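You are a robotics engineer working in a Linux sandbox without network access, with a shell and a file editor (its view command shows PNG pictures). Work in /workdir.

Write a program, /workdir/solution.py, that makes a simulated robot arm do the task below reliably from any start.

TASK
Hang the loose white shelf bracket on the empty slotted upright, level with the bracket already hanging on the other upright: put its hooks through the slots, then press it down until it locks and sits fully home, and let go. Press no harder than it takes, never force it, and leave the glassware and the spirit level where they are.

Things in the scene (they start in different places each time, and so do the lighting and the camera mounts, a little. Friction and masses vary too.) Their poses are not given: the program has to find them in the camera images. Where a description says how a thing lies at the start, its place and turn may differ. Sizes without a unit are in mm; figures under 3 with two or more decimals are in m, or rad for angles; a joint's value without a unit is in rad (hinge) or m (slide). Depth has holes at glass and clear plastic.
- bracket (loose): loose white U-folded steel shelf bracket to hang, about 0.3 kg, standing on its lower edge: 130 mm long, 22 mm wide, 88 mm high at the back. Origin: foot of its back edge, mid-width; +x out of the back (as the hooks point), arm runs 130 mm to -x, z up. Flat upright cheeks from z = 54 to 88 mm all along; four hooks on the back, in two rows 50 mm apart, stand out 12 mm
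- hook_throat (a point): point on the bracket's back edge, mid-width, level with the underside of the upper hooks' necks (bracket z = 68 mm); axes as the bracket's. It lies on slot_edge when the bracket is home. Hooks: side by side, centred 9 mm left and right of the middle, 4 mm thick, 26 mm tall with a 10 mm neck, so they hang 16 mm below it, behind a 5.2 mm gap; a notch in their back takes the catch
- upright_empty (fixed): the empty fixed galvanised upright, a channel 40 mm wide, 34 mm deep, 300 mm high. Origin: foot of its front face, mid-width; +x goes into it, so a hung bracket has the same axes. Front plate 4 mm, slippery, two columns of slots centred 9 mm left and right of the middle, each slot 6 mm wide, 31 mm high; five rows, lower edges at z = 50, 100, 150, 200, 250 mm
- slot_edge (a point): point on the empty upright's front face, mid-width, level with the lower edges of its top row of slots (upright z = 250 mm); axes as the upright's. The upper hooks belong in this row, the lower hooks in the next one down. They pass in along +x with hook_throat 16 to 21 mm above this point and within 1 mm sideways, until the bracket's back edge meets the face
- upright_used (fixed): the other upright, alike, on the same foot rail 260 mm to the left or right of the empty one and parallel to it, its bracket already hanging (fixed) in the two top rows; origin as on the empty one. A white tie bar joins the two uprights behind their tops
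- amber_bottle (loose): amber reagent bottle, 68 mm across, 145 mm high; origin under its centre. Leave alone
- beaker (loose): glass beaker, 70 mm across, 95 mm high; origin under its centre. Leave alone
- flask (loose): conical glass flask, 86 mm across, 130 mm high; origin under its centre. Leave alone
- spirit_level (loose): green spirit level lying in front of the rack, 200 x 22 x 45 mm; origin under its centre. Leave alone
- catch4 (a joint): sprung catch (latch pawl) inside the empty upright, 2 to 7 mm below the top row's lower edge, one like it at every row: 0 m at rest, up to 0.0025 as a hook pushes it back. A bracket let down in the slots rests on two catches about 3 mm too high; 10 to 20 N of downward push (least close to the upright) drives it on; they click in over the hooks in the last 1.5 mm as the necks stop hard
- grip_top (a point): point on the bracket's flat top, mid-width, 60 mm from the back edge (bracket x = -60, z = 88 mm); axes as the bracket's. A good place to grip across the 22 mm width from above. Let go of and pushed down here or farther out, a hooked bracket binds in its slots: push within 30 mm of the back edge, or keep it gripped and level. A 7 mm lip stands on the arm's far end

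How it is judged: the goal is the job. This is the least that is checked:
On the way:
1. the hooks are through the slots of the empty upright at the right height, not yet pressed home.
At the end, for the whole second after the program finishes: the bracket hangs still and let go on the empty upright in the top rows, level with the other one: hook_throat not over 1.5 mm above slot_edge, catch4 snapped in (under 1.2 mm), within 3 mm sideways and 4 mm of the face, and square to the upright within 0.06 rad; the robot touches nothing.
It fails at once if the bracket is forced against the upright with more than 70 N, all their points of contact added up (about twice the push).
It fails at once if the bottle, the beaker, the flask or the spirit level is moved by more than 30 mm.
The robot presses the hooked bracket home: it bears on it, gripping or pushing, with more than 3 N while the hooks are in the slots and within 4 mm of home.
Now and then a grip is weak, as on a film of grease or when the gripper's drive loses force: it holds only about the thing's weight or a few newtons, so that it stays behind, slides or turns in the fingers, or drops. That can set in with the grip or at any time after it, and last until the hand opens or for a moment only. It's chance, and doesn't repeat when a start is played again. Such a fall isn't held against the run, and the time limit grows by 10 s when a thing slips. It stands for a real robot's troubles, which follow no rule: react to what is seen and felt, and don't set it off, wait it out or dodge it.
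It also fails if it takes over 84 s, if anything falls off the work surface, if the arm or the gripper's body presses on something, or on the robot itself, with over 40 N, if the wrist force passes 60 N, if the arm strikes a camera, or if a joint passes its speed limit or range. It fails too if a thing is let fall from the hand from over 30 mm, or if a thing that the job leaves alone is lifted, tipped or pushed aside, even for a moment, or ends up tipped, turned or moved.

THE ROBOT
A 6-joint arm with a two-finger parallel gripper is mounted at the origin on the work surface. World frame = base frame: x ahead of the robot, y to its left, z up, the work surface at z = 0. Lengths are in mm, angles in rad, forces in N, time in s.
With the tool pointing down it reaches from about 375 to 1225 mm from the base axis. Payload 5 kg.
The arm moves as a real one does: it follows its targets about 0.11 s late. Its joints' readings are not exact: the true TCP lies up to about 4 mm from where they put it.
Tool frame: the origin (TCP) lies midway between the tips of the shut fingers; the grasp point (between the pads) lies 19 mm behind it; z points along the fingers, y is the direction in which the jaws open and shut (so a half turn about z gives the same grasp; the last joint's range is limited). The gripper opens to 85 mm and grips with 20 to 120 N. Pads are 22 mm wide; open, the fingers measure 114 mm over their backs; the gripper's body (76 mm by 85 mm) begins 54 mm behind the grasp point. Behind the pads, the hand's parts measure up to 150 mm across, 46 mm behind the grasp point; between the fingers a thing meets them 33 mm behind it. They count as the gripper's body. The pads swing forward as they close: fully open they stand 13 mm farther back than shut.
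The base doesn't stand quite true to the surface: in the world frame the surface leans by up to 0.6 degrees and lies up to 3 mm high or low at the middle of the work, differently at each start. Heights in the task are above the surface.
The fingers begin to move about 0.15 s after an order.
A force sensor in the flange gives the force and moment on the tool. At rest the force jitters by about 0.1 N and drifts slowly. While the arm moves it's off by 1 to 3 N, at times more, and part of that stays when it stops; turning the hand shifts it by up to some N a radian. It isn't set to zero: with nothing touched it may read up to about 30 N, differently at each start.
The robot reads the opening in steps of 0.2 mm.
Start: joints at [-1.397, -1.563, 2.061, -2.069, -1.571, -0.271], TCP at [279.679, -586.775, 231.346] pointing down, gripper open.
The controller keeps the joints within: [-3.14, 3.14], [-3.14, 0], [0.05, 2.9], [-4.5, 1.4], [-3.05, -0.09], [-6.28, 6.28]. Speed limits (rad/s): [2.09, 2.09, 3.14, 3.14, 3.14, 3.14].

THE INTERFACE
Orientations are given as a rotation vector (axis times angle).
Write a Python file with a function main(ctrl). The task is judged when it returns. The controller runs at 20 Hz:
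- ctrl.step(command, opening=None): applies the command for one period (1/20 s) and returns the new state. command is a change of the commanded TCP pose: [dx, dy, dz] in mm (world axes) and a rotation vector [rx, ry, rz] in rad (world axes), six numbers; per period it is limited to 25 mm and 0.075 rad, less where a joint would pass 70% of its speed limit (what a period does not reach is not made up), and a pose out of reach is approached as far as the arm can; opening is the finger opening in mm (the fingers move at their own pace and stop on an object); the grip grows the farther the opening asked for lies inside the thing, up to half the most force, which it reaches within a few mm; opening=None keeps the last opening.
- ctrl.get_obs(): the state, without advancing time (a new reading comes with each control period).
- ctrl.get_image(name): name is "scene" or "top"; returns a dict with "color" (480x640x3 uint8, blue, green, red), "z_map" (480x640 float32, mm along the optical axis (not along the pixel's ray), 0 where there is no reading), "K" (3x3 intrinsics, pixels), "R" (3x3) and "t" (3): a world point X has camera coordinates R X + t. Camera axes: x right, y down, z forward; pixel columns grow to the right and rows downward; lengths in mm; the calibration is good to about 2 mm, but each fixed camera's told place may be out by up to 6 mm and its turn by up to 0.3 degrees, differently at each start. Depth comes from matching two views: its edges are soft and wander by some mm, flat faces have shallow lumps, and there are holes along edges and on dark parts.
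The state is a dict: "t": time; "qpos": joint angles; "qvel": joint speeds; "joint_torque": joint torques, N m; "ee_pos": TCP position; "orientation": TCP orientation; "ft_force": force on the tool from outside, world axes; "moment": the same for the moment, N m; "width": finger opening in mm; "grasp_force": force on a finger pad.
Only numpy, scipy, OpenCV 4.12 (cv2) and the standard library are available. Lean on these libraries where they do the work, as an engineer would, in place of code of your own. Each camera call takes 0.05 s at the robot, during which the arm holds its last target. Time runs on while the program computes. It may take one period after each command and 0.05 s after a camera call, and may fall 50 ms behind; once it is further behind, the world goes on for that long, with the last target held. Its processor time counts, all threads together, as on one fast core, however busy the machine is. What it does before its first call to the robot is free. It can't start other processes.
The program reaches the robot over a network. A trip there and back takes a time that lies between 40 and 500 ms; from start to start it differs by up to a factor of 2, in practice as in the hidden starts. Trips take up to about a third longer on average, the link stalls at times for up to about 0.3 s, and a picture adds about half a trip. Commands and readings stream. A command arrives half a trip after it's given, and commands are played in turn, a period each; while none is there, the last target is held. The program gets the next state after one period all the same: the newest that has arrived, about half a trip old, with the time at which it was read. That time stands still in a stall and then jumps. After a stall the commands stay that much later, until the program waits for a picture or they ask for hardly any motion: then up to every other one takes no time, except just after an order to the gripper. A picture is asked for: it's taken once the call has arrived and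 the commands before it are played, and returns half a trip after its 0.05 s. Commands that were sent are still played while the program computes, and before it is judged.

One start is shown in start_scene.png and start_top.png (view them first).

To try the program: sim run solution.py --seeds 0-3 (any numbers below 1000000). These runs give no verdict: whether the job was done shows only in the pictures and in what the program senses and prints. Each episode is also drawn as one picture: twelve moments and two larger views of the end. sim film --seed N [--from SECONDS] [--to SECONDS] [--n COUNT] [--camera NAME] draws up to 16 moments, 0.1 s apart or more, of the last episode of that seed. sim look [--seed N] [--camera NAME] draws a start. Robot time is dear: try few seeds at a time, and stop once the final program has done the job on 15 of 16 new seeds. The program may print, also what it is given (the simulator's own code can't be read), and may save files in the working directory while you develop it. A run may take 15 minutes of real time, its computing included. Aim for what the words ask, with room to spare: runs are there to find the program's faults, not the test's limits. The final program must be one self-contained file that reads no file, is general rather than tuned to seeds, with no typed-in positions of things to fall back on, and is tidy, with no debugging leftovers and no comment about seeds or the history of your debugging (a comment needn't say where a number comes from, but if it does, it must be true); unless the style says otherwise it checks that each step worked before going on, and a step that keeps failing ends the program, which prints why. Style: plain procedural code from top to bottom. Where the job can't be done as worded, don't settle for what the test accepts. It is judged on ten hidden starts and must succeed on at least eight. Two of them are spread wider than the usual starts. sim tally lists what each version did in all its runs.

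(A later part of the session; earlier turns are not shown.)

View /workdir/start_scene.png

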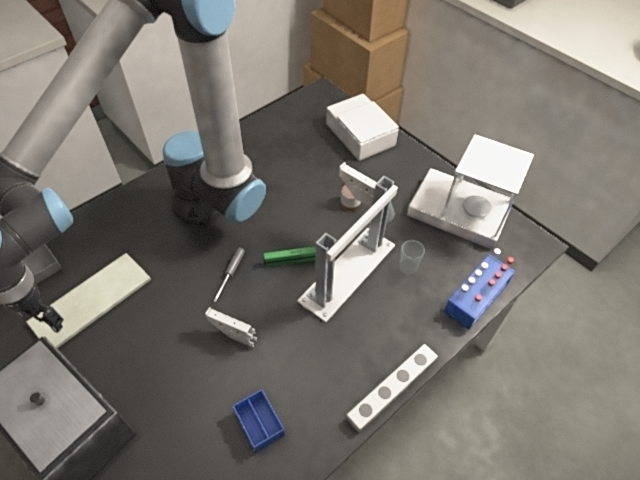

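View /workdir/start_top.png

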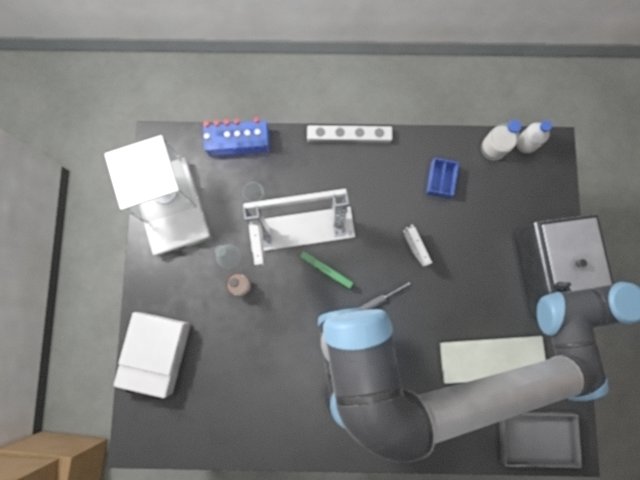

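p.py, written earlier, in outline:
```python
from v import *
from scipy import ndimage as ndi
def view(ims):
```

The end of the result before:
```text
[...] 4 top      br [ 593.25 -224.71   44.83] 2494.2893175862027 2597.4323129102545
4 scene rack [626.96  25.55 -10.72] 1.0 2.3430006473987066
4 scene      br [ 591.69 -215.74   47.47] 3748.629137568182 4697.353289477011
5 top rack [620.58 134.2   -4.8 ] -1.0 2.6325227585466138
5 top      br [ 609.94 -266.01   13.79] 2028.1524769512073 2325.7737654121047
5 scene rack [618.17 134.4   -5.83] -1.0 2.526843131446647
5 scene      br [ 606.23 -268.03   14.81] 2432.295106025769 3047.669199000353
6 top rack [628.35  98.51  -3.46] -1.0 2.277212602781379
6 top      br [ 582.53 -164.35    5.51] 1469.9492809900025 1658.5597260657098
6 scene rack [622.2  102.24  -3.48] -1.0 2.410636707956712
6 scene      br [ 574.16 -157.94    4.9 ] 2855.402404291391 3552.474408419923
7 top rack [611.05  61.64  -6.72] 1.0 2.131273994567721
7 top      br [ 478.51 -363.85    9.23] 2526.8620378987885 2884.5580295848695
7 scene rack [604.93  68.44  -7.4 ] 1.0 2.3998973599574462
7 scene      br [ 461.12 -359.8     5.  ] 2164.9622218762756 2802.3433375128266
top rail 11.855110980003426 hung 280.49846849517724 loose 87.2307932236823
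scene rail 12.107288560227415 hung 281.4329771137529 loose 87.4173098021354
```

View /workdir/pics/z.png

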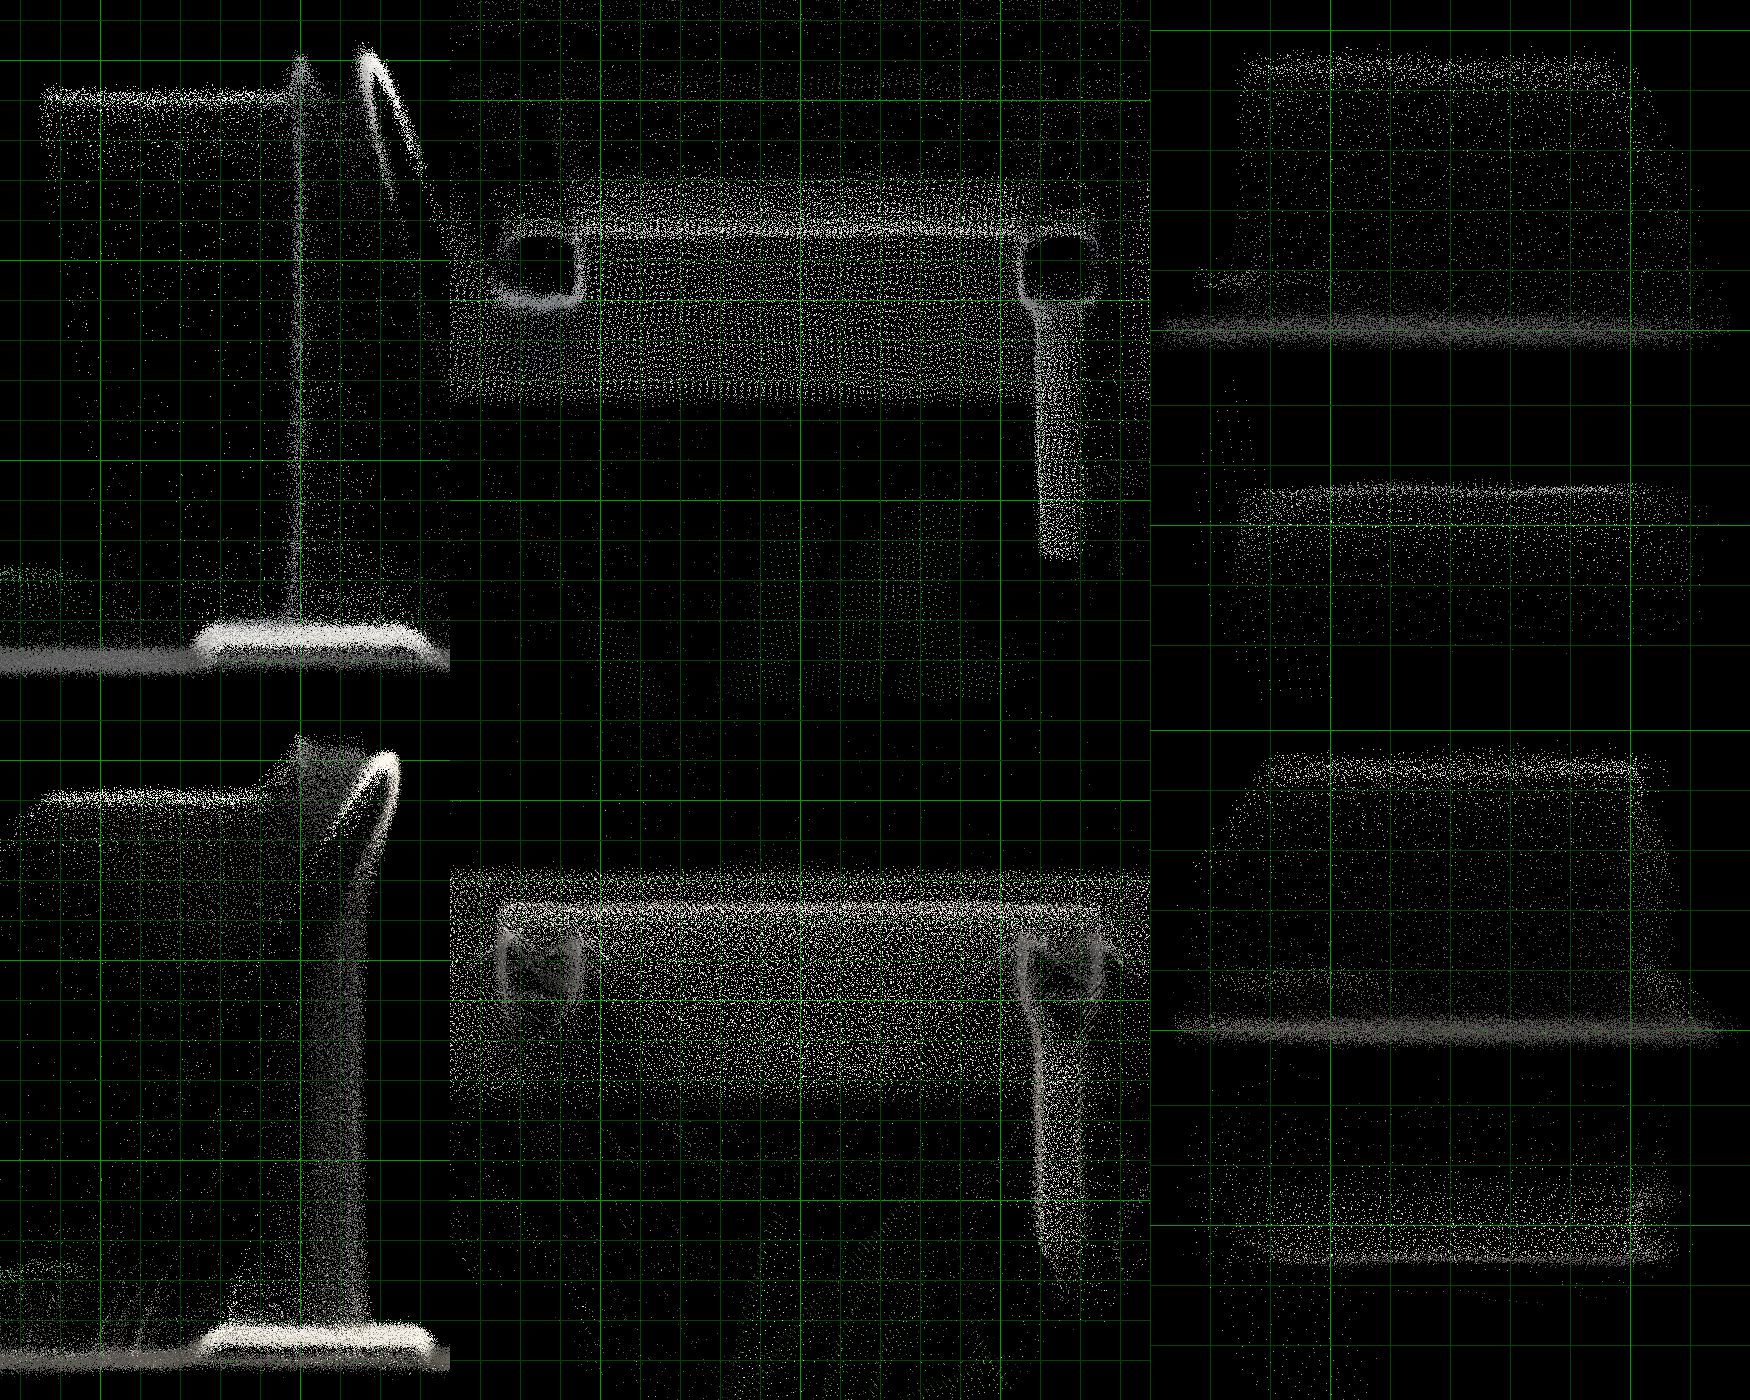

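```bash
cd /workdir; cat > exp1.py <<'E'
import numpy as np, cv2, pickle, os, time
from scipy import ndimage as ndi
from scipy.optimize import least_squares
from scipy.spatial.transform import Rotation as Rot
from p import view, rect
np.set_printoptions(precision=2,suppress=True,linewidth=200)
def sd(q,boxes):
    b=np.array(boxes,float); c=(b[:,0::2]+b[:,1::2])/2; h=(b[:,1::2]-b[:,0::2])/2
    d=abs(q[:,None]-c)-h
    return (np.linalg.norm(np.maximum(d,0),axis=2)+np.minimum(d.max(2),0)).min(1)
def loc(q,p):
    c,s=np.cos(p[2]),np.sin(p[2]); return (q-[p[0],p[1],0])@np.array([[c,-s,0],[s,c,0],[0,0,1]])
def rackb(s): return [(0,34,-150,-110,10,310),(0,34,110,150,10,310),(34,46,-150,150,285,305),(-130,0,s*130-11,s*130+11,230,281)]
S={}; LOG=[]
def step(d=np.zeros(6),op=None):
    o=S['c'].step(list(d),op); S['p']=S['p']+d[:3]; S['R']=Rot.from_rotvec(d[3:])*S['R']; S['o']=o
    LOG.append((S.get('tag'),S['p'].copy(),o)); return o
def move(p,R=None,v=300,op=None):
    R=S['R'] if R is None else R
    d=np.r_[p-S['p'],(R*S['R'].inv()).as_rotvec()]
    L=np.linalg.norm(d[:3]);T=max(1.5*L/v,1.5*np.linalg.norm(d[3:])/1.0,np.sqrt(6*L/1200),.1)
    n=int(np.ceil(T*20)); u=np.linspace(0,1,n+1)
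    for s in np.diff(u*u*(3-2*u)): step(d*s,op)
def wait(n,op=None):
    for i in range(n): step(op=op)
def probe(d,L,v,F,tag):
    wait(8); f0=np.mean([l[2]['ft_force'] for l in LOG[-3:]],0); S['tag']=tag
    for i in range(int(L/v*20)):
        o=step(np.r_[d*v/20,0,0,0])
        if -(o['ft_force']-f0)@d>F: break
    wait(8); S['tag']=None
    print(tag,S['o']['t'],S['o']['ee_pos'],S['p'],S['o']['ft_force']-f0)
    return o['ee_pos']
def main(ctrl):
  try:
    o=ctrl.get_obs(); S.update(c=ctrl,p=o['ee_pos'].copy(),R=Rot.from_rotvec(o['orientation']))
    rk=[];br=[];pl=[]
    for n in ('top','scene'):
        P,c,col=view([ctrl.get_image(n) for i in range(3)]);H=P[...,2];pl.append(c)
        L,m=ndi.label((H>270)&(H<330)&(P[...,0]>350))
        for i,s in enumerate(ndi.find_objects(L)):
            q=P[s][L[s]==i+1]
            if len(q)>300 and 270<rect(q[:,:2])[2]<360:
                r=rect(q[q[:,2]>292,:2]); a=np.radians(r[6]%180-90)
                p=np.array([r[4]-30*np.cos(a),r[5]-30*np.sin(a),a])
                q=P[(np.linalg.norm(P[...,:2]-p[:2],axis=-1)<220)&(H>170)&(H<330)]
                l=loc(q,p); side=np.sign(np.median(l[l[:,0]<-40,1]))
                rk.append(least_squares(lambda p:sd(loc(q,p),rackb(side)),p,loss='cauchy',f_scale=3,x_scale=[1,1,.01]).x)
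        L,m=ndi.label((H>78)&(H<105)&(P[...,0]>150))
        for i,s in enumerate(ndi.find_objects(L)):
            q=P[s][L[s]==i+1]
            if len(q)>100:
                r=rect(q[:,:2])
                if 100<r[2]<160 and r[3]<45: br.append([r[4],r[5],np.radians(r[6])])
    print(np.array(rk),np.array(br)); rk=np.mean(rk,0);br=np.mean(br,0);pl=np.mean(pl,0)
    T=Rot.from_rotvec([pl[1],-pl[0],0])
    W=lambda x,y,h: np.array([x,y,h+pl[0]*(x-550)+pl[1]*y])
    down=Rot.from_rotvec([np.pi,0,0])
    Rb=T*Rot.from_rotvec([0,0,br[2]]); g=W(br[0],br[1],49)+Rb.apply([8,0,0])
    move(g+[0,0,130],Rb*down,op=70); move(g,v=150); wait(5); S['tag']='grasp'; wait(20,0); S['tag']='lift'
    move(g+[0,0,15],v=50); wait(8);  move(g+[0,0,340]); S['tag']='carry'
    Rr=T*Rot.from_rotvec([0,0,rk[2]]); X,Y,Z=Rr.as_matrix().T
    E=W(rk[0],rk[1],262)-side*130*Y
    off=Rr.apply([-57,0,-19]); at=lambda x,y,z:E+Rr.apply([x,y,z])+off
    rel=lambda p:Rr.inv().apply(p-E-off)
    move(at(20,0,118+12),Rr*down)
    z=rel(probe(-Z,25,6,3,'top'))[2]-118
    move(at(20,0,z+126));move(at(-28,0,z+126));move(at(-28,0,z+6))
    x=rel(probe(X,30,6,3,'front'))[0]+12
    move(at(x-20,0,z+6));move(at(x-20,44,z+18));move(at(x+2,44,z+18))
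    yl=rel(probe(-Y,30,6,3,'left'))[1]
    move(at(x+2,yl+4,z+18));move(at(x-20,yl+4,z+18));move(at(x-20,yl-67,z+18));move(at(x+2,yl-67,z+18))
    yr=rel(probe(Y,30,6,3,'right'))[1]; y=(yl+yr)/2
    move(at(x+2,yr-4,z+18));move(at(x-20,yr-4,z+18));move(at(x-16,y,z+18.5))
    print('xyz',x,y,z,yl-yr)
    S['im']=[ctrl.get_image(n) for n in ('top','scene')]
    xi=rel(probe(X,20,6,3,'in'))[0]; print(xi-x)
    move(at(xi-0.6,y,z+18.5))
    if xi-x>-3:
        print(rel(probe(-Z,21,3,22,'press'))[2]-z)
        S['tag']='rel'
        move(S['p']+Z*.5); wait(15,60); move(S['p']+Z*80); wait(10)
    S['fr']=(Rr,at(x,y,z))
  finally:
    S.pop('c'); pickle.dump((LOG,S),open('data/e%d.pkl'%len(os.listdir('data')),'wb'))
E
sed -i 's/^from p import view, rect/import sys; sys.path.insert(0,"\/workdir")\nfrom p import view, rect/' exp1.py
sim run exp1.py --seeds 2; ls data pics
```

```text
seed 2: ran (43.29 s)
  peaks (forces smoothed over 0.04 s; joint_speed as a share of its limit): {'wrist_N': 11.92, 'joint_speed': 0.41}
  printed:
    [[582.57  52.87  -0.18]
     [572.76  58.73  -0.18]] [[ 545.78 -259.79    0.61]
     [ 542.33 -255.3     0.54]]
    top 12.7 [517.79 -66.28 359.8 ] [517.81 -66.29 359.79] [-0.59  0.02  4.  ]
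    front 17.9583 [487.27 -59.56 248.39] [487.71 -59.74 248.85] [-5.24  0.67  0.44]
    left 23.2 [503.56 -37.77 260.65] [503.76 -38.5  261.04] [ 1.04 12.29  1.99]
    right 26.6083 [492.86 -97.03 260.39] [493.1  -96.57 260.51] [-3.23 -9.84 -0.22]
    xyz -0.6700837401427933 -5.53576056552553 0.39728358637444217 61.58212725590447
    in 31.95 [499.19 -67.49 260.82] [499.63 -67.67 261.27] [-4.6   1.76  0.68]
    1.4696861968078867
    press 39.9 [497.66 -67.22 240.8 ] [497.33 -67.06 240.28] [-0.37  0.11  8.85]
    -0.9575761073623148
seed 2 drawn, picture: /workdir/pics/film_9_2.png
1 run
data:
e8.pkl
g0.pkl
g1.pkl
g2.pkl
g3.pkl
g4.pkl
g5.pkl
g6.pkl
g7.pkl

pics:
all_scene.png
all_top.png
film_9_2.png
look_2.png
z.png
```

View /workdir/pics/film_9_2.png

```bash
cd /workdir; cat > lg.py <<'E'
import pickle,sys,numpy as np
np.set_printoptions(precision=2,suppress=True,linewidth=200,floatmode='fixed')
LOG,S=pickle.load(open(sys.argv[1],'rb')); Rr,o0=S['fr']; I=Rr.inv()
for tag in sys.argv[2:]:
    tag,n,st=tag.split(':')
    L=[l for l in LOG if l[0]==tag]; f0=L[0][2]['ft_force'];m0=L[0][2]['moment']
    for t,p,o in L[-int(n)::int(st)]: print(tag,'%.2f'%o['t'],I.apply(p-o0),I.apply(o['ee_pos']-o0),I.apply(o['ft_force']-f0),I.apply(o['moment']-m0),'%.1f %.1f'%(o['width'],o['grasp_force']))
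E
python3 lg.py data/e8.pkl grasp:20:2 lift:60:3 carry:60:5 top:18:1 front:16:1 left:16:1 in:24:1 press:70:1 rel:50:3
```

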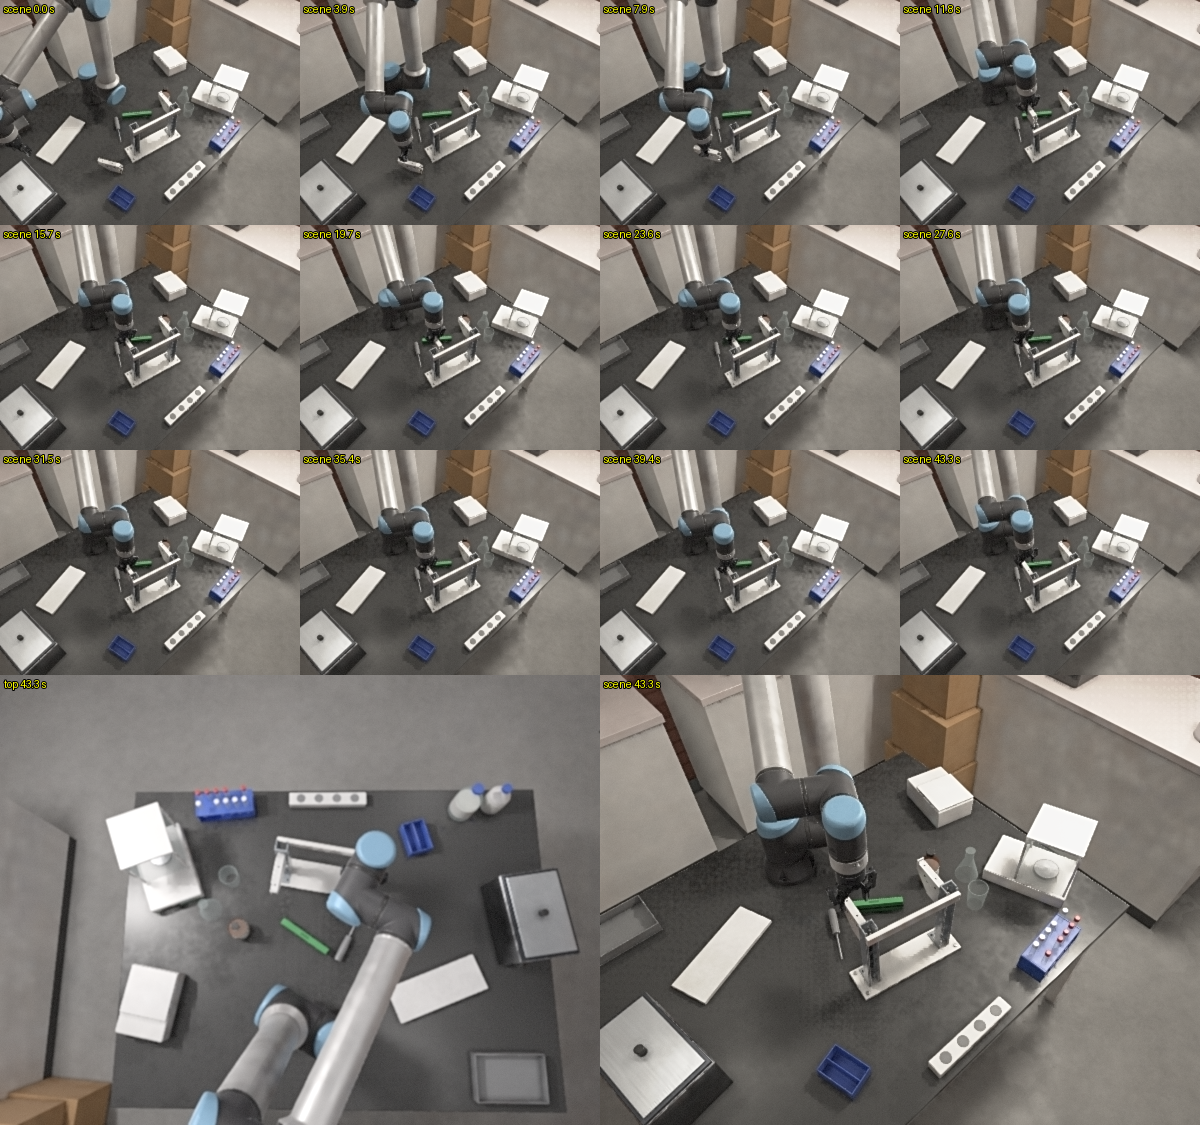

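```text
grasp 5.15 [  87.35 -175.18 -194.39] [  87.30 -175.16 -194.39] [0.00 0.00 0.00] [0.00 0.00 0.00] 69.9 0.0
grasp 5.26 [  87.35 -175.18 -194.39] [  87.34 -175.18 -194.40] [0.10 0.14 0.16] [ 0.01 -0.00 -0.00] 69.9 0.0
grasp 5.35 [  87.35 -175.18 -194.39] [  87.35 -175.18 -194.39] [-0.05  0.15  0.23] [0.01 0.00 0.00] 69.5 0.0
grasp 5.46 [  87.35 -175.18 -194.39] [  87.35 -175.19 -194.39] [0.04 0.29 0.14] [-0.01  0.01 -0.01] 54.6 0.0
grasp 5.55 [  87.35 -175.18 -194.39] [  87.35 -175.18 -194.39] [ 0.02 -0.04  0.09] [ 0.01  0.00 -0.00] 40.6 0.0
grasp 5.65 [  87.35 -175.18 -194.39] [  87.47 -175.29 -194.28] [0.36 0.02 0.44] [-0.04 -0.05 -0.01] 25.5 0.0
grasp 5.75 [  87.35 -175.18 -194.39] [  87.62 -175.36 -194.13] [ 0.62 -0.48  2.85] [-0.08 -0.18 -0.01] 21.5 60.0
grasp 5.86 [  87.35 -175.18 -194.39] [  87.62 -175.36 -194.13] [ 1.95 -2.64  2.16] [-0.37 -0.43  0.32] 21.3 61.2
grasp 5.96 [  87.35 -175.18 -194.39] [  87.54 -175.31 -194.19] [-0.02 -0.13  3.13] [-0.06 -0.06 -0.01] 21.3 61.6
grasp 6.05 [  87.35 -175.18 -194.39] [  87.54 -175.31 -194.19] [-0.27 -0.14  3.14] [-0.05 -0.06 -0.00] 21.3 61.6
lift 6.16 [  87.35 -175.18 -193.97] [  87.54 -175.31 -194.20] [0.00 0.00 0.00] [0.00 0.00 0.00] 21.3 61.6
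lift 6.30 [  87.34 -175.14 -189.11] [  87.37 -175.21 -194.09] [ 0.70 -0.44 -6.19] [0.03 0.08 0.00] 21.3 60.8
lift 6.46 [  87.33 -175.08 -182.63] [  87.06 -175.00 -190.64] [-0.58  0.16 -6.55] [ 0.05  0.09 -0.00] 21.3 60.8
lift 6.61 [  87.32 -175.05 -179.39] [  87.13 -174.98 -184.43] [-0.23  0.00 -7.11] [0.05 0.09 0.01] 21.3 60.8
lift 6.76 [  87.32 -175.05 -179.39] [  87.21 -174.98 -180.20] [ 0.94  0.24 -6.50] [0.06 0.09 0.01] 21.3 60.8
lift 6.91 [  87.32 -175.05 -179.39] [  87.15 -174.95 -179.59] [ 0.44  0.26 -6.54] [0.05 0.10 0.01] 21.3 60.8
lift 7.05 [  87.32 -175.04 -178.51] [  87.12 -174.93 -179.59] [ 0.46 -0.02 -6.49] [0.05 0.09 0.01] 21.3 60.8
lift 7.20 [  87.30 -174.93 -166.22] [  87.03 -174.88 -179.12] [-0.08  0.03 -7.14] [0.04 0.09 0.00] 21.3 60.8
lift 7.36 [  87.26 -174.71 -141.72] [  86.87 -174.73 -169.88] [-0.20  0.82 -7.24] [0.04 0.10 0.02] 21.3 60.8
lift 7.50 [  87.21 -174.40 -107.95] [  86.94 -174.61 -149.83] [ 0.52  0.20 -7.70] [0.06 0.10 0.00] 21.3 59.5
lift 7.66 [  87.14 -174.04  -67.82] [  87.04 -174.39 -116.80] [ 1.46 -0.20 -7.14] [0.05 0.11 0.01] 21.3 58.9
lift 7.80 [  87.07 -173.64  -24.28] [  87.12 -174.13  -80.46] [-0.69 -0.16 -6.23] [ 0.05  0.10 -0.00] 21.3 58.9
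lift 7.96 [  87.00 -173.25   19.75] [  87.16 -173.79  -35.39] [-0.78 -0.04 -6.10] [0.04 0.08 0.00] 21.3 58.9
lift 8.11 [  86.93 -172.87   61.34] [  87.15 -173.42    8.62] [ 1.63  0.42 -4.51] [0.05 0.09 0.01] 21.3 58.9
lift 8.26 [  86.87 -172.54   97.56] [  87.10 -173.05   50.92] [ 0.15  0.31 -7.03] [ 0.06  0.09 -0.00] 21.3 58.9
lift 8.40 [  86.82 -172.29  125.48] [  87.02 -172.71   86.66] [ 0.72  0.44 -6.14] [0.05 0.09 0.01] 21.3 58.9
lift 8.56 [  86.79 -172.14  142.16] [  86.93 -172.40  118.65] [ 0.21  0.14 -6.50] [0.05 0.09 0.00] 21.3 58.9
carry 8.71 [  86.42 -171.13  145.51] [  86.87 -172.21  138.20] [0.00 0.00 0.00] [0.00 0.00 0.00] 21.3 58.9
carry 8.96 [  75.64 -142.15  142.90] [  84.52 -166.16  144.72] [-0.50 -1.39 -0.00] [-0.18 -0.08  0.00] 21.3 58.9
carry 9.21 [ 55.88 -89.07 138.12] [  70.93 -129.46  141.44] [ 1.42 -0.59 -1.37] [-0.07 -0.09  0.01] 21.3 58.9
carry 9.46 [ 35.32 -33.81 133.15] [ 50.48 -74.32 136.55] [1.63 0.08 0.91] [ 0.06 -0.08  0.03] 21.3 58.9
carry 9.71 [ 22.08   1.74 129.94] [ 31.17 -22.63 131.92] [ 2.15 -0.95  0.50] [ 0.17 -0.11  0.04] 21.3 58.9
carry 9.96 [ 20.67   5.54 129.60] [ 21.13   3.90 129.49] [ 0.44 -0.34  0.34] [ 0.22 -0.13  0.05] 21.3 58.9
carry 10.21 [ 20.67   5.54 129.60] [ 20.51   5.58 129.31] [ 0.79 -0.71  0.11] [ 0.07 -0.19  0.06] 21.3 58.9
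top 11.85 [ 20.67   5.54 119.70] [ 20.51   5.58 120.57] [0.31 0.36 0.94] [-0.02  0.00  0.00] 21.3 58.9
top 11.90 [ 20.67   5.54 119.40] [ 20.51   5.58 120.27] [-0.02  0.35  1.01] [-0.02  0.00  0.00] 21.3 58.9
top 11.95 [ 20.67   5.54 119.10] [ 20.51   5.58 119.97] [0.10 0.39 1.29] [-0.02  0.00  0.01] 21.3 58.9
top 12.01 [ 20.67   5.54 118.80] [ 20.51   5.58 119.62] [0.11 0.28 1.08] [-0.03  0.01  0.00] 21.3 58.9
top 12.05 [ 20.67   5.54 118.50] [ 20.51   5.58 119.37] [0.36 0.32 0.79] [-0.02 -0.00  0.01] 21.3 58.9
top 12.11 [ 20.67   5.54 118.20] [ 20.51   5.58 119.02] [-0.02  0.52  0.30] [-0.02  0.01 -0.00] 21.3 58.9
top 12.16 [ 20.67   5.54 117.90] [ 20.51   5.58 118.72] [-0.12  0.69  0.35] [-0.02  0.00  0.00] 21.3 58.9
top 12.21 [ 20.67   5.54 117.60] [ 20.51   5.58 118.42] [0.26 0.34 0.30] [-0.01 -0.00  0.00] 21.3 58.9
top 12.26 [ 20.67   5.54 117.30] [ 20.51   5.58 118.13] [-0.41  0.23  2.32] [-0.05  0.04 -0.00] 21.3 59.0
top 12.30 [ 20.67   5.54 117.00] [ 20.58   5.56 118.00] [-0.37  0.61  3.38] [-0.03  0.05 -0.00] 21.3 59.1
top 12.35 [ 20.67   5.54 117.00] [ 20.63   5.54 117.80] [-0.12  0.42  3.44] [-0.04  0.06  0.01] 21.3 59.0
top 12.40 [ 20.67   5.54 117.00] [ 20.64   5.54 117.54] [-0.50  0.53  3.72] [-0.03  0.07 -0.00] 21.3 58.9
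top 12.45 [ 20.67   5.54 117.00] [ 20.64   5.54 117.27] [-0.55  0.42  3.54] [-0.04  0.09 -0.01] 21.3 58.9
top 12.51 [ 20.67   5.54 117.00] [ 20.63   5.54 117.08] [-0.57  0.23  3.65] [-0.03  0.10 -0.00] 21.3 58.9
top 12.55 [ 20.67   5.54 117.00] [ 20.64   5.54 117.03] [-0.66  0.16  3.57] [-0.04  0.10  0.01] 21.3 58.9
top 12.60 [ 20.67   5.54 117.00] [ 20.64   5.54 117.01] [-0.77  0.23  3.64] [-0.03  0.11 -0.00] 21.3 58.9
top 12.65 [ 20.67   5.54 117.00] [ 20.65   5.54 117.01] [-0.77  0.31  3.69] [-0.02  0.11  0.00] 21.3 58.9
top 12.70 [ 20.67   5.54 117.00] [ 20.65   5.53 117.01] [-0.63  0.15  3.92] [-0.02  0.11 -0.00] 21.3 58.9
front 17.21 [-12.03   5.54   6.00] [-13.89   5.60   5.73] [-1.01 -0.35 -0.78] [ 0.01 -0.01 -0.01] 21.3 58.8
front 17.25 [-11.73   5.54   6.00] [-13.65   5.60   5.73] [-0.58 -0.47 -0.67] [ 0.01 -0.01  0.00] 21.3 58.8
front 17.30 [-11.43   5.54   6.00] [-13.36   5.59   5.72] [-1.02 -0.41 -0.51] [ 0.01  0.09 -0.00] 21.3 58.7
front 17.36 [-11.13   5.54   6.00] [-13.02   5.60   5.71] [-1.30 -0.18 -0.17] [ 0.02  0.09 -0.02] 21.3 58.7
front 17.41 [-10.83   5.54   6.00] [-12.72   5.60   5.71] [-1.24 -0.13 -0.63] [ 0.01  0.09 -0.00] 21.3 58.7
front 17.45 [-10.53   5.54   6.00] [-12.47   5.60   5.71] [-0.90 -0.22 -0.93] [ 0.02  0.09 -0.01] 21.3 58.7
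front 17.51 [-10.23   5.54   6.00] [-12.13   5.60   5.71] [-1.14 -0.39 -0.57] [ 0.03  0.25 -0.00] 21.3 58.7
front 17.55 [-9.93  5.54  6.00] [-12.00   5.61   5.63] [-5.53 -0.41  0.15] [-0.02  1.25 -0.04] 21.3 58.7
front 17.60 [-9.93  5.54  6.00] [-11.80   5.63   5.55] [-4.92 -0.62  0.48] [-0.01  1.20 -0.04] 21.3 58.7
front 17.66 [-9.93  5.54  6.00] [-11.47   5.63   5.53] [-5.18 -0.62  0.29] [-0.01  1.20 -0.03] 21.3 58.7
front 17.71 [-9.93  5.54  6.00] [-11.17   5.63   5.53] [-4.87 -0.85  0.30] [ 0.00  1.19 -0.03] 21.3 58.7
front 17.75 [-9.93  5.54  6.00] [-10.92   5.63   5.53] [-5.31 -0.40 -0.06] [-0.00  1.20 -0.03] 21.3 58.7
front 17.80 [-9.93  5.54  6.00] [-10.65   5.63   5.54] [-5.26 -0.57  0.65] [ 0.01  1.17 -0.04] 21.3 58.7
front 17.85 [-9.93  5.54  6.00] [-10.50   5.63   5.54] [-5.10 -0.50  0.59] [ 0.00  1.15 -0.04] 21.3 58.7
front 17.91 [-9.93  5.54  6.00] [-10.42   5.63   5.54] [-5.17 -0.46  0.68] [ 0.01  1.11 -0.04] 21.3 58.7
front 17.96 [-9.93  5.54  6.00] [-10.40   5.63   5.54] [-5.31 -0.40  0.43] [ 0.02  1.17 -0.03] 21.3 58.7
left 22.45 [ 2.00 31.54 18.00] [ 1.80 32.75 17.72] [-0.14 -0.16  0.47] [0.00 0.01 0.00] 21.3 58.6
left 22.51 [ 2.00 31.24 18.00] [ 1.79 32.40 17.72] [-0.19 -0.24  0.39] [-0.00  0.01  0.00] 21.3 58.6
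left 22.55 [ 2.00 30.94 18.00] [ 1.80 32.15 17.73] [ 0.13 -0.32  0.07] [0.01 0.01 0.01] 21.3 58.6
left 22.60 [ 2.00 30.64 18.00] [ 1.80 31.85 17.73] [-0.12 -0.75 -0.06] [ 0.02  0.01 -0.00] 21.3 58.6
left 22.66 [ 2.00 30.34 18.00] [ 1.79 31.50 17.72] [-0.14 -0.22  0.21] [-0.00 -0.00  0.00] 21.3 58.6
left 22.71 [ 2.00 30.04 18.00] [ 1.80 31.20 17.73] [-0.23  0.16  0.65] [0.06 0.01 0.03] 21.3 58.6
left 22.75 [ 2.00 29.74 18.00] [ 1.78 31.01 17.71] [-0.55  2.78  1.05] [0.78 0.09 0.17] 21.3 58.7
left 22.81 [ 2.00 29.44 18.00] [ 1.76 30.79 17.69] [-0.75  5.37  1.19] [1.39 0.15 0.30] 21.3 58.9
left 22.85 [ 2.00 29.44 18.00] [ 1.74 30.63 17.67] [-1.23  7.11  1.17] [1.84 0.23 0.39] 21.3 59.0
left 22.90 [ 2.00 29.44 18.00] [ 1.71 30.43 17.65] [-1.35  9.01  1.56] [2.34 0.25 0.51] 21.3 59.3
left 22.95 [ 2.00 29.44 18.00] [ 1.69 30.26 17.62] [-0.86 10.93  1.67] [2.77 0.22 0.61] 21.3 59.7
left 23.00 [ 2.00 29.44 18.00] [ 1.68 30.16 17.61] [-1.47 11.41  2.00] [2.98 0.26 0.64] 21.3 60.0
left 23.06 [ 2.00 29.44 18.00] [ 1.67 30.12 17.60] [-1.26 11.59  1.90] [3.02 0.22 0.66] 21.3 60.1
left 23.11 [ 2.00 29.44 18.00] [ 1.67 30.11 17.60] [-1.19 11.68  1.92] [3.07 0.22 0.66] 21.3 60.2
left 23.15 [ 2.00 29.44 18.00] [ 1.67 30.11 17.60] [-1.17 11.85  1.99] [3.07 0.21 0.66] 21.3 60.2
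left 23.20 [ 2.00 29.44 18.00] [ 1.67 30.11 17.60] [-1.14 12.10  2.00] [3.07 0.21 0.67] 21.3 60.2
in 30.79 [-1.30  0.00 18.50] [-2.98  0.06 18.22] [-0.25  0.60 -0.19] [ 0.00 -0.00 -0.01] 21.3 58.7
in 30.85 [-1.00  0.00 18.50] [-2.62  0.06 18.23] [-0.18  0.32 -0.14] [ 0.00  0.00 -0.01] 21.3 58.7
in 30.90 [-0.70  0.00 18.50] [-2.32  0.06 18.22] [-0.13  0.03  0.31] [-0.01 -0.01 -0.01] 21.3 58.7
in 30.95 [-0.40  0.00 18.50] [-2.03  0.06 18.22] [-0.11  0.06 -0.03] [ 0.01  0.00 -0.01] 21.3 58.7
in 30.99 [-0.10  0.00 18.50] [-1.77  0.06 18.23] [-0.10 -0.15  0.00] [-0.00  0.00 -0.02] 21.3 58.7
in 31.04 [ 0.20  0.00 18.50] [-1.47  0.06 18.22] [-0.28  0.24 -0.06] [ 0.00 -0.00 -0.01] 21.3 58.7
in 31.10 [ 0.50  0.00 18.50] [-1.13  0.06 18.22] [-0.05  0.24  0.13] [ 0.00 -0.00 -0.01] 21.3 58.7
in 31.15 [ 0.80  0.00 18.50] [-0.83  0.06 18.23] [-0.14  0.42  0.02] [ 0.02  0.01 -0.01] 21.3 58.7
in 31.19 [ 1.10  0.00 18.50] [-0.58  0.06 18.22] [-0.38  0.18  0.12] [ 0.00 -0.00 -0.01] 21.3 58.7
in 31.25 [ 1.40  0.00 18.50] [-0.22  0.06 18.23] [-0.07  0.17 -0.09] [ 0.01 -0.00 -0.01] 21.3 58.7
in 31.30 [ 1.70  0.00 18.50] [ 0.07  0.06 18.22] [0.12 0.20 0.11] [-0.00 -0.00 -0.01] 21.3 58.7
in 31.35 [ 2.00  0.00 18.50] [ 0.38  0.06 18.23] [ 0.06  0.15 -0.12] [ 0.01 -0.01 -0.01] 21.3 58.7
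in 31.40 [ 2.30  0.00 18.50] [ 0.67  0.06 18.22] [ 0.03  0.79 -0.22] [-0.00 -0.01 -0.01] 21.3 58.7
in 31.44 [ 2.60  0.00 18.50] [ 0.92  0.06 18.23] [0.33 0.66 0.04] [-0.00  0.01 -0.01] 21.3 58.7
in 31.50 [ 2.90  0.00 18.50] [ 1.27  0.06 18.22] [ 0.03  0.50 -0.08] [ 0.00 -0.00 -0.01] 21.3 58.7
in 31.54 [ 3.20  0.00 18.50] [ 1.47  0.06 18.20] [-5.20  0.46  0.57] [-0.03  1.30 -0.05] 21.3 58.7
in 31.59 [ 3.20  0.00 18.50] [ 1.60  0.08 18.07] [-4.88  0.40  0.35] [-0.03  1.24 -0.05] 21.3 58.7
in 31.65 [ 3.20  0.00 18.50] [ 1.92  0.09 18.04] [-4.44  0.57  1.06] [-0.02  1.22 -0.04] 21.3 58.8
in 31.69 [ 3.20  0.00 18.50] [ 2.16  0.10 18.03] [-4.99  0.53  1.12] [-0.01  1.21 -0.04] 21.3 58.8
in 31.75 [ 3.20  0.00 18.50] [ 2.48  0.09 18.04] [-4.33  0.32  1.03] [-0.01  1.20 -0.03] 21.3 58.8
in 31.79 [ 3.20  0.00 18.50] [ 2.61  0.10 18.03] [-4.56  0.61  0.92] [-0.01  1.18 -0.04] 21.3 58.8
in 31.85 [ 3.20  0.00 18.50] [ 2.70  0.09 18.04] [-4.51  0.99  0.88] [-0.01  1.18 -0.04] 21.3 58.8
in 31.89 [ 3.20  0.00 18.50] [ 2.73  0.09 18.04] [-4.43  1.00  0.86] [-0.00  1.14 -0.04] 21.3 58.8
in 31.95 [ 3.20  0.00 18.50] [ 2.74  0.09 18.04] [-4.73  0.75  0.80] [-0.02  1.19 -0.04] 21.3 58.8
press 36.45 [0.87 0.00 6.65] [ 1.07 -0.03  7.64] [ 3.34 -0.30  2.49] [ 0.00 -1.00 -0.03] 21.3 58.9
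press 36.50 [0.87 0.00 6.50] [ 1.07 -0.03  7.49] [ 3.58 -0.11  2.46] [-0.00 -1.01 -0.02] 21.3 58.9
press 36.55 [0.87 0.00 6.35] [ 1.08 -0.03  7.35] [ 3.75 -0.24  2.63] [ 0.01 -1.01 -0.03] 21.3 58.9
press 36.60 [0.87 0.00 6.20] [ 1.08 -0.03  7.20] [ 3.93 -0.47  2.36] [ 0.00 -1.03 -0.03] 21.3 58.9
press 36.65 [0.87 0.00 6.05] [ 1.08 -0.04  7.05] [ 3.71 -0.56  2.46] [ 0.01 -1.03 -0.02] 21.3 58.9
press 36.69 [0.87 0.00 5.90] [ 1.08 -0.03  6.93] [ 3.55 -0.33  2.85] [-0.01 -1.04 -0.03] 21.3 58.9
press 36.75 [0.87 0.00 5.75] [ 1.09 -0.04  6.76] [ 4.10 -0.33  2.70] [-0.00 -1.05 -0.03] 21.3 58.9
press 36.80 [0.87 0.00 5.60] [ 1.09 -0.04  6.61] [ 4.09 -0.13  2.48] [ 0.01 -1.01 -0.02] 21.3 58.9
press 36.85 [0.87 0.00 5.45] [ 1.09 -0.04  6.46] [ 4.27 -0.02  2.56] [ 0.00 -1.06 -0.02] 21.3 58.9
press 36.90 [0.87 0.00 5.30] [ 1.10 -0.04  6.31] [ 4.15 -0.25  2.38] [ 0.01 -1.07 -0.02] 21.3 58.9
press 36.95 [0.87 0.00 5.15] [ 1.10 -0.04  6.17] [ 4.16 -0.14  2.65] [ 0.00 -1.07 -0.03] 21.3 58.9
press 36.99 [0.87 0.00 5.00] [ 1.10 -0.04  6.04] [ 4.41 -0.04  2.59] [-0.00 -1.09 -0.03] 21.3 58.9
press 37.05 [0.87 0.00 4.85] [ 1.10 -0.04  5.87] [4.43 0.02 2.81] [-0.01 -1.09 -0.02] 21.3 58.9
press 37.09 [0.87 0.00 4.70] [ 1.10 -0.04  5.74] [ 4.67 -0.07  2.71] [ 0.00 -1.10 -0.02] 21.3 58.9
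press 37.15 [0.87 0.00 4.55] [ 1.11 -0.04  5.57] [4.67 0.05 2.37] [-0.00 -1.12 -0.02] 21.3 58.9
press 37.20 [0.87 0.00 4.40] [ 1.11 -0.04  5.43] [ 4.55 -0.14  2.52] [-0.00 -1.12 -0.02] 21.3 58.9
press 37.24 [0.87 0.00 4.25] [ 1.11 -0.04  5.30] [4.57 0.23 2.67] [-0.01 -1.13 -0.02] 21.3 58.9
press 37.29 [0.87 0.00 4.10] [ 1.11 -0.04  5.15] [4.60 0.15 2.72] [-0.01 -1.13 -0.02] 21.3 58.9
press 37.34 [0.87 0.00 3.95] [ 1.12 -0.04  5.01] [4.61 0.51 2.79] [-0.01 -1.14 -0.03] 21.3 58.9
press 37.40 [0.87 0.00 3.80] [ 1.12 -0.04  4.83] [4.50 0.60 2.74] [-0.00 -1.16 -0.02] 21.3 58.9
press 37.45 [0.87 0.00 3.65] [ 1.12 -0.04  4.68] [4.31 0.45 2.68] [ 0.01 -1.13 -0.03] 21.3 58.9
press 37.50 [0.87 0.00 3.50] [ 1.12 -0.04  4.54] [4.78 0.12 2.69] [-0.01 -1.17 -0.03] 21.3 58.9
press 37.55 [0.87 0.00 3.35] [ 1.12 -0.04  4.39] [4.43 0.27 3.06] [-0.00 -1.16 -0.03] 21.3 58.9
press 37.59 [0.87 0.00 3.20] [ 1.13 -0.05  4.28] [3.70 0.06 4.43] [ 0.03 -0.89 -0.03] 21.3 59.0
press 37.59 [0.87 0.00 3.05] [ 1.13 -0.05  4.28] [3.70 0.06 4.43] [ 0.03 -0.89 -0.03] 21.3 59.0
press 37.59 [0.87 0.00 2.90] [ 1.13 -0.05  4.28] [3.70 0.06 4.43] [ 0.03 -0.89 -0.03] 21.3 59.0
press 37.59 [0.87 0.00 2.75] [ 1.13 -0.05  4.28] [3.70 0.06 4.43] [ 0.03 -0.89 -0.03] 21.3 59.0
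press 37.59 [0.87 0.00 2.60] [ 1.13 -0.05  4.28] [3.70 0.06 4.43] [ 0.03 -0.89 -0.03] 21.3 59.0
press 37.84 [0.87 0.00 2.45] [ 1.15 -0.07  3.67] [ 1.88 -0.07  6.97] [ 0.02 -0.33 -0.03] 21.3 59.3
press 37.90 [0.87 0.00 2.30] [ 1.15 -0.08  3.59] [ 1.55 -0.03  7.73] [ 0.01 -0.26 -0.02] 21.3 59.3
press 37.94 [0.87 0.00 2.15] [ 1.15 -0.08  3.53] [ 1.14 -0.03  7.58] [ 0.04 -0.24 -0.03] 21.3 59.4
press 37.99 [0.87 0.00 2.00] [ 1.15 -0.08  3.42] [ 0.82 -0.08  7.75] [ 0.03 -0.17 -0.03] 21.3 59.5
press 38.05 [0.87 0.00 1.85] [ 1.16 -0.09  3.28] [0.71 0.12 8.15] [ 0.04 -0.07 -0.03] 21.3 59.6
press 38.10 [0.87 0.00 1.70] [ 1.16 -0.09  3.15] [ 0.43 -0.32  8.02] [ 0.02 -0.00 -0.02] 21.3 59.6
press 38.14 [0.87 0.00 1.55] [ 1.16 -0.09  3.04] [ 0.11 -0.07  8.44] [ 0.03  0.07 -0.01] 21.3 59.7
press 38.20 [0.87 0.00 1.40] [ 1.17 -0.09  2.89] [-0.23  0.07  8.75] [ 0.06  0.11 -0.02] 21.3 59.8
press 38.25 [0.87 0.00 1.25] [ 1.19 -0.10  2.76] [-0.35 -0.04  9.40] [ 0.06  0.09 -0.02] 21.3 59.8
press 38.30 [0.87 0.00 1.10] [ 1.20 -0.10  2.62] [-0.27 -0.09  8.88] [ 0.05  0.05 -0.03] 21.3 59.8
press 38.35 [0.87 0.00 0.95] [ 1.20 -0.10  2.48] [-0.04  0.06  9.16] [ 0.06  0.03 -0.03] 21.3 59.8
press 38.39 [0.87 0.00 0.80] [ 1.21 -0.10  2.36] [-0.07  0.29  8.98] [ 0.10  0.02 -0.02] 21.3 59.8
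press 38.44 [0.87 0.00 0.65] [ 1.21 -0.10  2.21] [ 0.19 -0.22  9.23] [ 0.07  0.01 -0.03] 21.3 59.9
press 38.50 [0.87 0.00 0.50] [ 1.21 -0.10  2.04] [-0.23 -0.10  9.10] [ 0.07  0.01 -0.02] 21.3 59.9
press 38.55 [0.87 0.00 0.35] [ 1.22 -0.10  1.89] [0.01 0.07 9.09] [ 0.06  0.00 -0.02] 21.3 59.9
press 38.60 [0.87 0.00 0.20] [ 1.22 -0.10  1.74] [-0.06  0.35  9.21] [ 0.06 -0.00 -0.02] 21.3 59.8
press 38.64 [0.87 0.00 0.05] [ 1.22 -0.10  1.62] [-0.08  0.36  9.01] [ 0.06 -0.00 -0.03] 21.3 59.8
press 38.70 [ 0.87  0.00 -0.10] [ 1.22 -0.10  1.44] [-0.18  0.33  9.06] [ 0.08 -0.02 -0.03] 21.3 59.9
press 38.75 [ 0.87  0.00 -0.25] [ 1.22 -0.10  1.30] [-0.09  0.41  9.04] [ 0.07 -0.00 -0.02] 21.3 59.9
press 38.80 [ 0.87  0.00 -0.40] [ 1.22 -0.10  1.15] [-0.05  0.73  8.99] [ 0.08 -0.00 -0.01] 21.3 59.9
press 38.85 [ 0.87  0.00 -0.55] [ 1.22 -0.10  0.99] [-0.02  0.42  9.06] [ 0.06 -0.02 -0.02] 21.3 59.9
press 38.90 [ 0.87  0.00 -0.70] [ 1.22 -0.10  0.85] [-0.18  0.68  9.25] [ 0.07 -0.01 -0.03] 21.3 59.9
press 38.95 [ 0.87  0.00 -0.85] [ 1.22 -0.10  0.70] [0.20 0.39 9.05] [ 0.07 -0.01 -0.02] 21.3 59.9
press 39.00 [ 0.87  0.00 -1.00] [ 1.22 -0.10  0.54] [-0.03  0.74  9.15] [ 0.08 -0.01 -0.02] 21.3 59.8
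press 39.05 [ 0.87  0.00 -1.15] [ 1.22 -0.10  0.40] [0.09 0.31 9.10] [ 0.06 -0.01 -0.01] 21.3 59.8
press 39.09 [ 0.87  0.00 -1.30] [ 1.22 -0.10  0.27] [0.10 0.38 8.84] [ 0.06 -0.00 -0.01] 21.3 59.8
press 39.14 [ 0.87  0.00 -1.45] [ 1.22 -0.10  0.12] [-0.06  0.51  8.86] [ 0.05 -0.01 -0.02] 21.3 59.8
press 39.20 [ 0.87  0.00 -1.60] [ 1.22 -0.10 -0.06] [-0.12  0.39  9.00] [ 0.06 -0.01 -0.02] 21.3 59.8
press 39.25 [ 0.87  0.00 -1.75] [ 1.22 -0.10 -0.21] [-0.19  0.25  9.06] [ 0.07 -0.00 -0.01] 21.3 59.8
press 39.29 [ 0.87  0.00 -1.90] [ 1.22 -0.10 -0.33] [-0.12  0.18  8.76] [ 0.11 -0.01 -0.03] 21.3 59.8
press 39.35 [ 0.87  0.00 -2.05] [ 1.22 -0.10 -0.50] [0.08 0.03 8.95] [ 0.11 -0.01 -0.02] 21.3 59.8
press 39.40 [ 0.87  0.00 -2.20] [ 1.22 -0.10 -0.66] [-0.17 -0.09  9.02] [ 0.09  0.00 -0.02] 21.3 59.8
press 39.44 [ 0.87  0.00 -2.35] [ 1.22 -0.10 -0.78] [ 0.23 -0.19  8.84] [ 0.07 -0.01 -0.02] 21.3 59.8
press 39.50 [ 0.87  0.00 -2.50] [ 1.22 -0.10 -0.96] [-0.00 -0.18  8.59] [ 0.10 -0.01 -0.02] 21.3 59.9
press 39.54 [ 0.87  0.00 -2.50] [ 1.22 -0.10 -1.08] [-0.09 -0.06  8.75] [ 0.09 -0.01 -0.01] 21.3 59.8
press 39.59 [ 0.87  0.00 -2.50] [ 1.22 -0.10 -1.23] [-0.00 -0.36  8.59] [ 0.07 -0.01 -0.02] 21.3 59.8
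press 39.65 [ 0.87  0.00 -2.50] [ 1.22 -0.10 -1.41] [ 0.12 -0.10  8.90] [ 0.10 -0.01 -0.02] 21.3 59.8
press 39.70 [ 0.87  0.00 -2.50] [ 1.22 -0.10 -1.56] [-0.01 -0.06  8.86] [ 0.10 -0.01 -0.02] 21.3 59.8
press 39.75 [ 0.87  0.00 -2.50] [ 1.22 -0.10 -1.71] [ 0.25 -0.18  8.85] [ 0.09 -0.01 -0.02] 21.3 59.9
press 39.80 [ 0.87  0.00 -2.50] [ 1.22 -0.09 -1.85] [-0.16 -0.21  8.78] [ 0.08 -0.02 -0.02] 21.3 59.8
press 39.85 [ 0.87  0.00 -2.50] [ 1.22 -0.10 -1.94] [0.02 0.15 8.48] [ 0.09 -0.05 -0.04] 21.3 59.8
press 39.90 [ 0.87  0.00 -2.50] [ 1.22 -0.10 -1.98] [-0.43  0.15  8.72] [ 0.08  0.01 -0.02] 21.3 59.8
rel 39.94 [ 0.87  0.00 -2.25] [ 1.22 -0.10 -1.99] [0.00 0.00 0.00] [0.00 0.00 0.00] 21.3 59.8
rel 40.09 [ 0.87  0.00 -2.00] [ 1.21 -0.09 -1.94] [ 3.25 -0.56 -3.89] [-0.11 -0.75 -0.02] 21.3 59.6
rel 40.25 [ 0.87  0.00 -2.00] [ 1.16 -0.07 -1.77] [ 2.47 -1.00 -4.95] [-0.15 -0.43 -0.01] 22.0 17.2
rel 40.38 [ 0.87  0.00 -2.00] [ 0.86  0.00 -2.00] [ 0.65 -0.56 -5.80] [-0.10 -0.01  0.02] 40.8 0.0
rel 40.55 [ 0.87  0.00 -2.00] [ 0.85  0.00 -2.00] [ 0.72 -0.59 -5.82] [-0.10 -0.01  0.02] 59.9 0.0
rel 40.69 [ 0.87  0.00 -2.00] [ 0.85  0.00 -2.00] [ 0.72 -0.64 -5.87] [-0.10 -0.01  0.02] 59.9 0.0
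rel 40.85 [0.87 0.00 3.10] [ 0.85 -0.00 -2.00] [ 0.62 -0.57 -6.05] [-0.10 -0.01  0.02] 59.9 0.0
rel 40.99 [ 0.87  0.00 24.40] [0.67 0.03 0.31] [ 0.80 -0.17 -6.60] [-0.10 -0.00  0.02] 59.9 0.0
rel 41.14 [ 0.87  0.00 51.60] [ 0.69  0.03 16.18] [ 0.48  0.09 -6.92] [-0.10 -0.02  0.02] 59.9 0.0
rel 41.30 [ 0.87  0.00 72.90] [ 0.94 -0.03 43.38] [ 0.31 -0.69 -5.73] [-0.08 -0.01  0.02] 59.9 0.0
rel 41.44 [ 0.87  0.00 78.00] [ 1.08 -0.06 65.94] [ 0.46 -0.95 -5.62] [-0.09 -0.01  0.02] 59.9 0.0
rel 41.59 [ 0.87  0.00 78.00] [ 1.11 -0.07 77.11] [ 0.71 -0.38 -5.90] [-0.09 -0.00  0.02] 59.9 0.0
rel 41.74 [ 0.87  0.00 78.00] [ 0.92 -0.02 78.02] [ 0.17 -0.39 -6.29] [-0.09 -0.01  0.01] 59.9 0.0
rel 41.90 [ 0.87  0.00 78.00] [ 0.85  0.00 78.00] [ 0.17 -0.58 -6.25] [-0.09 -0.01  0.02] 59.9 0.0
```

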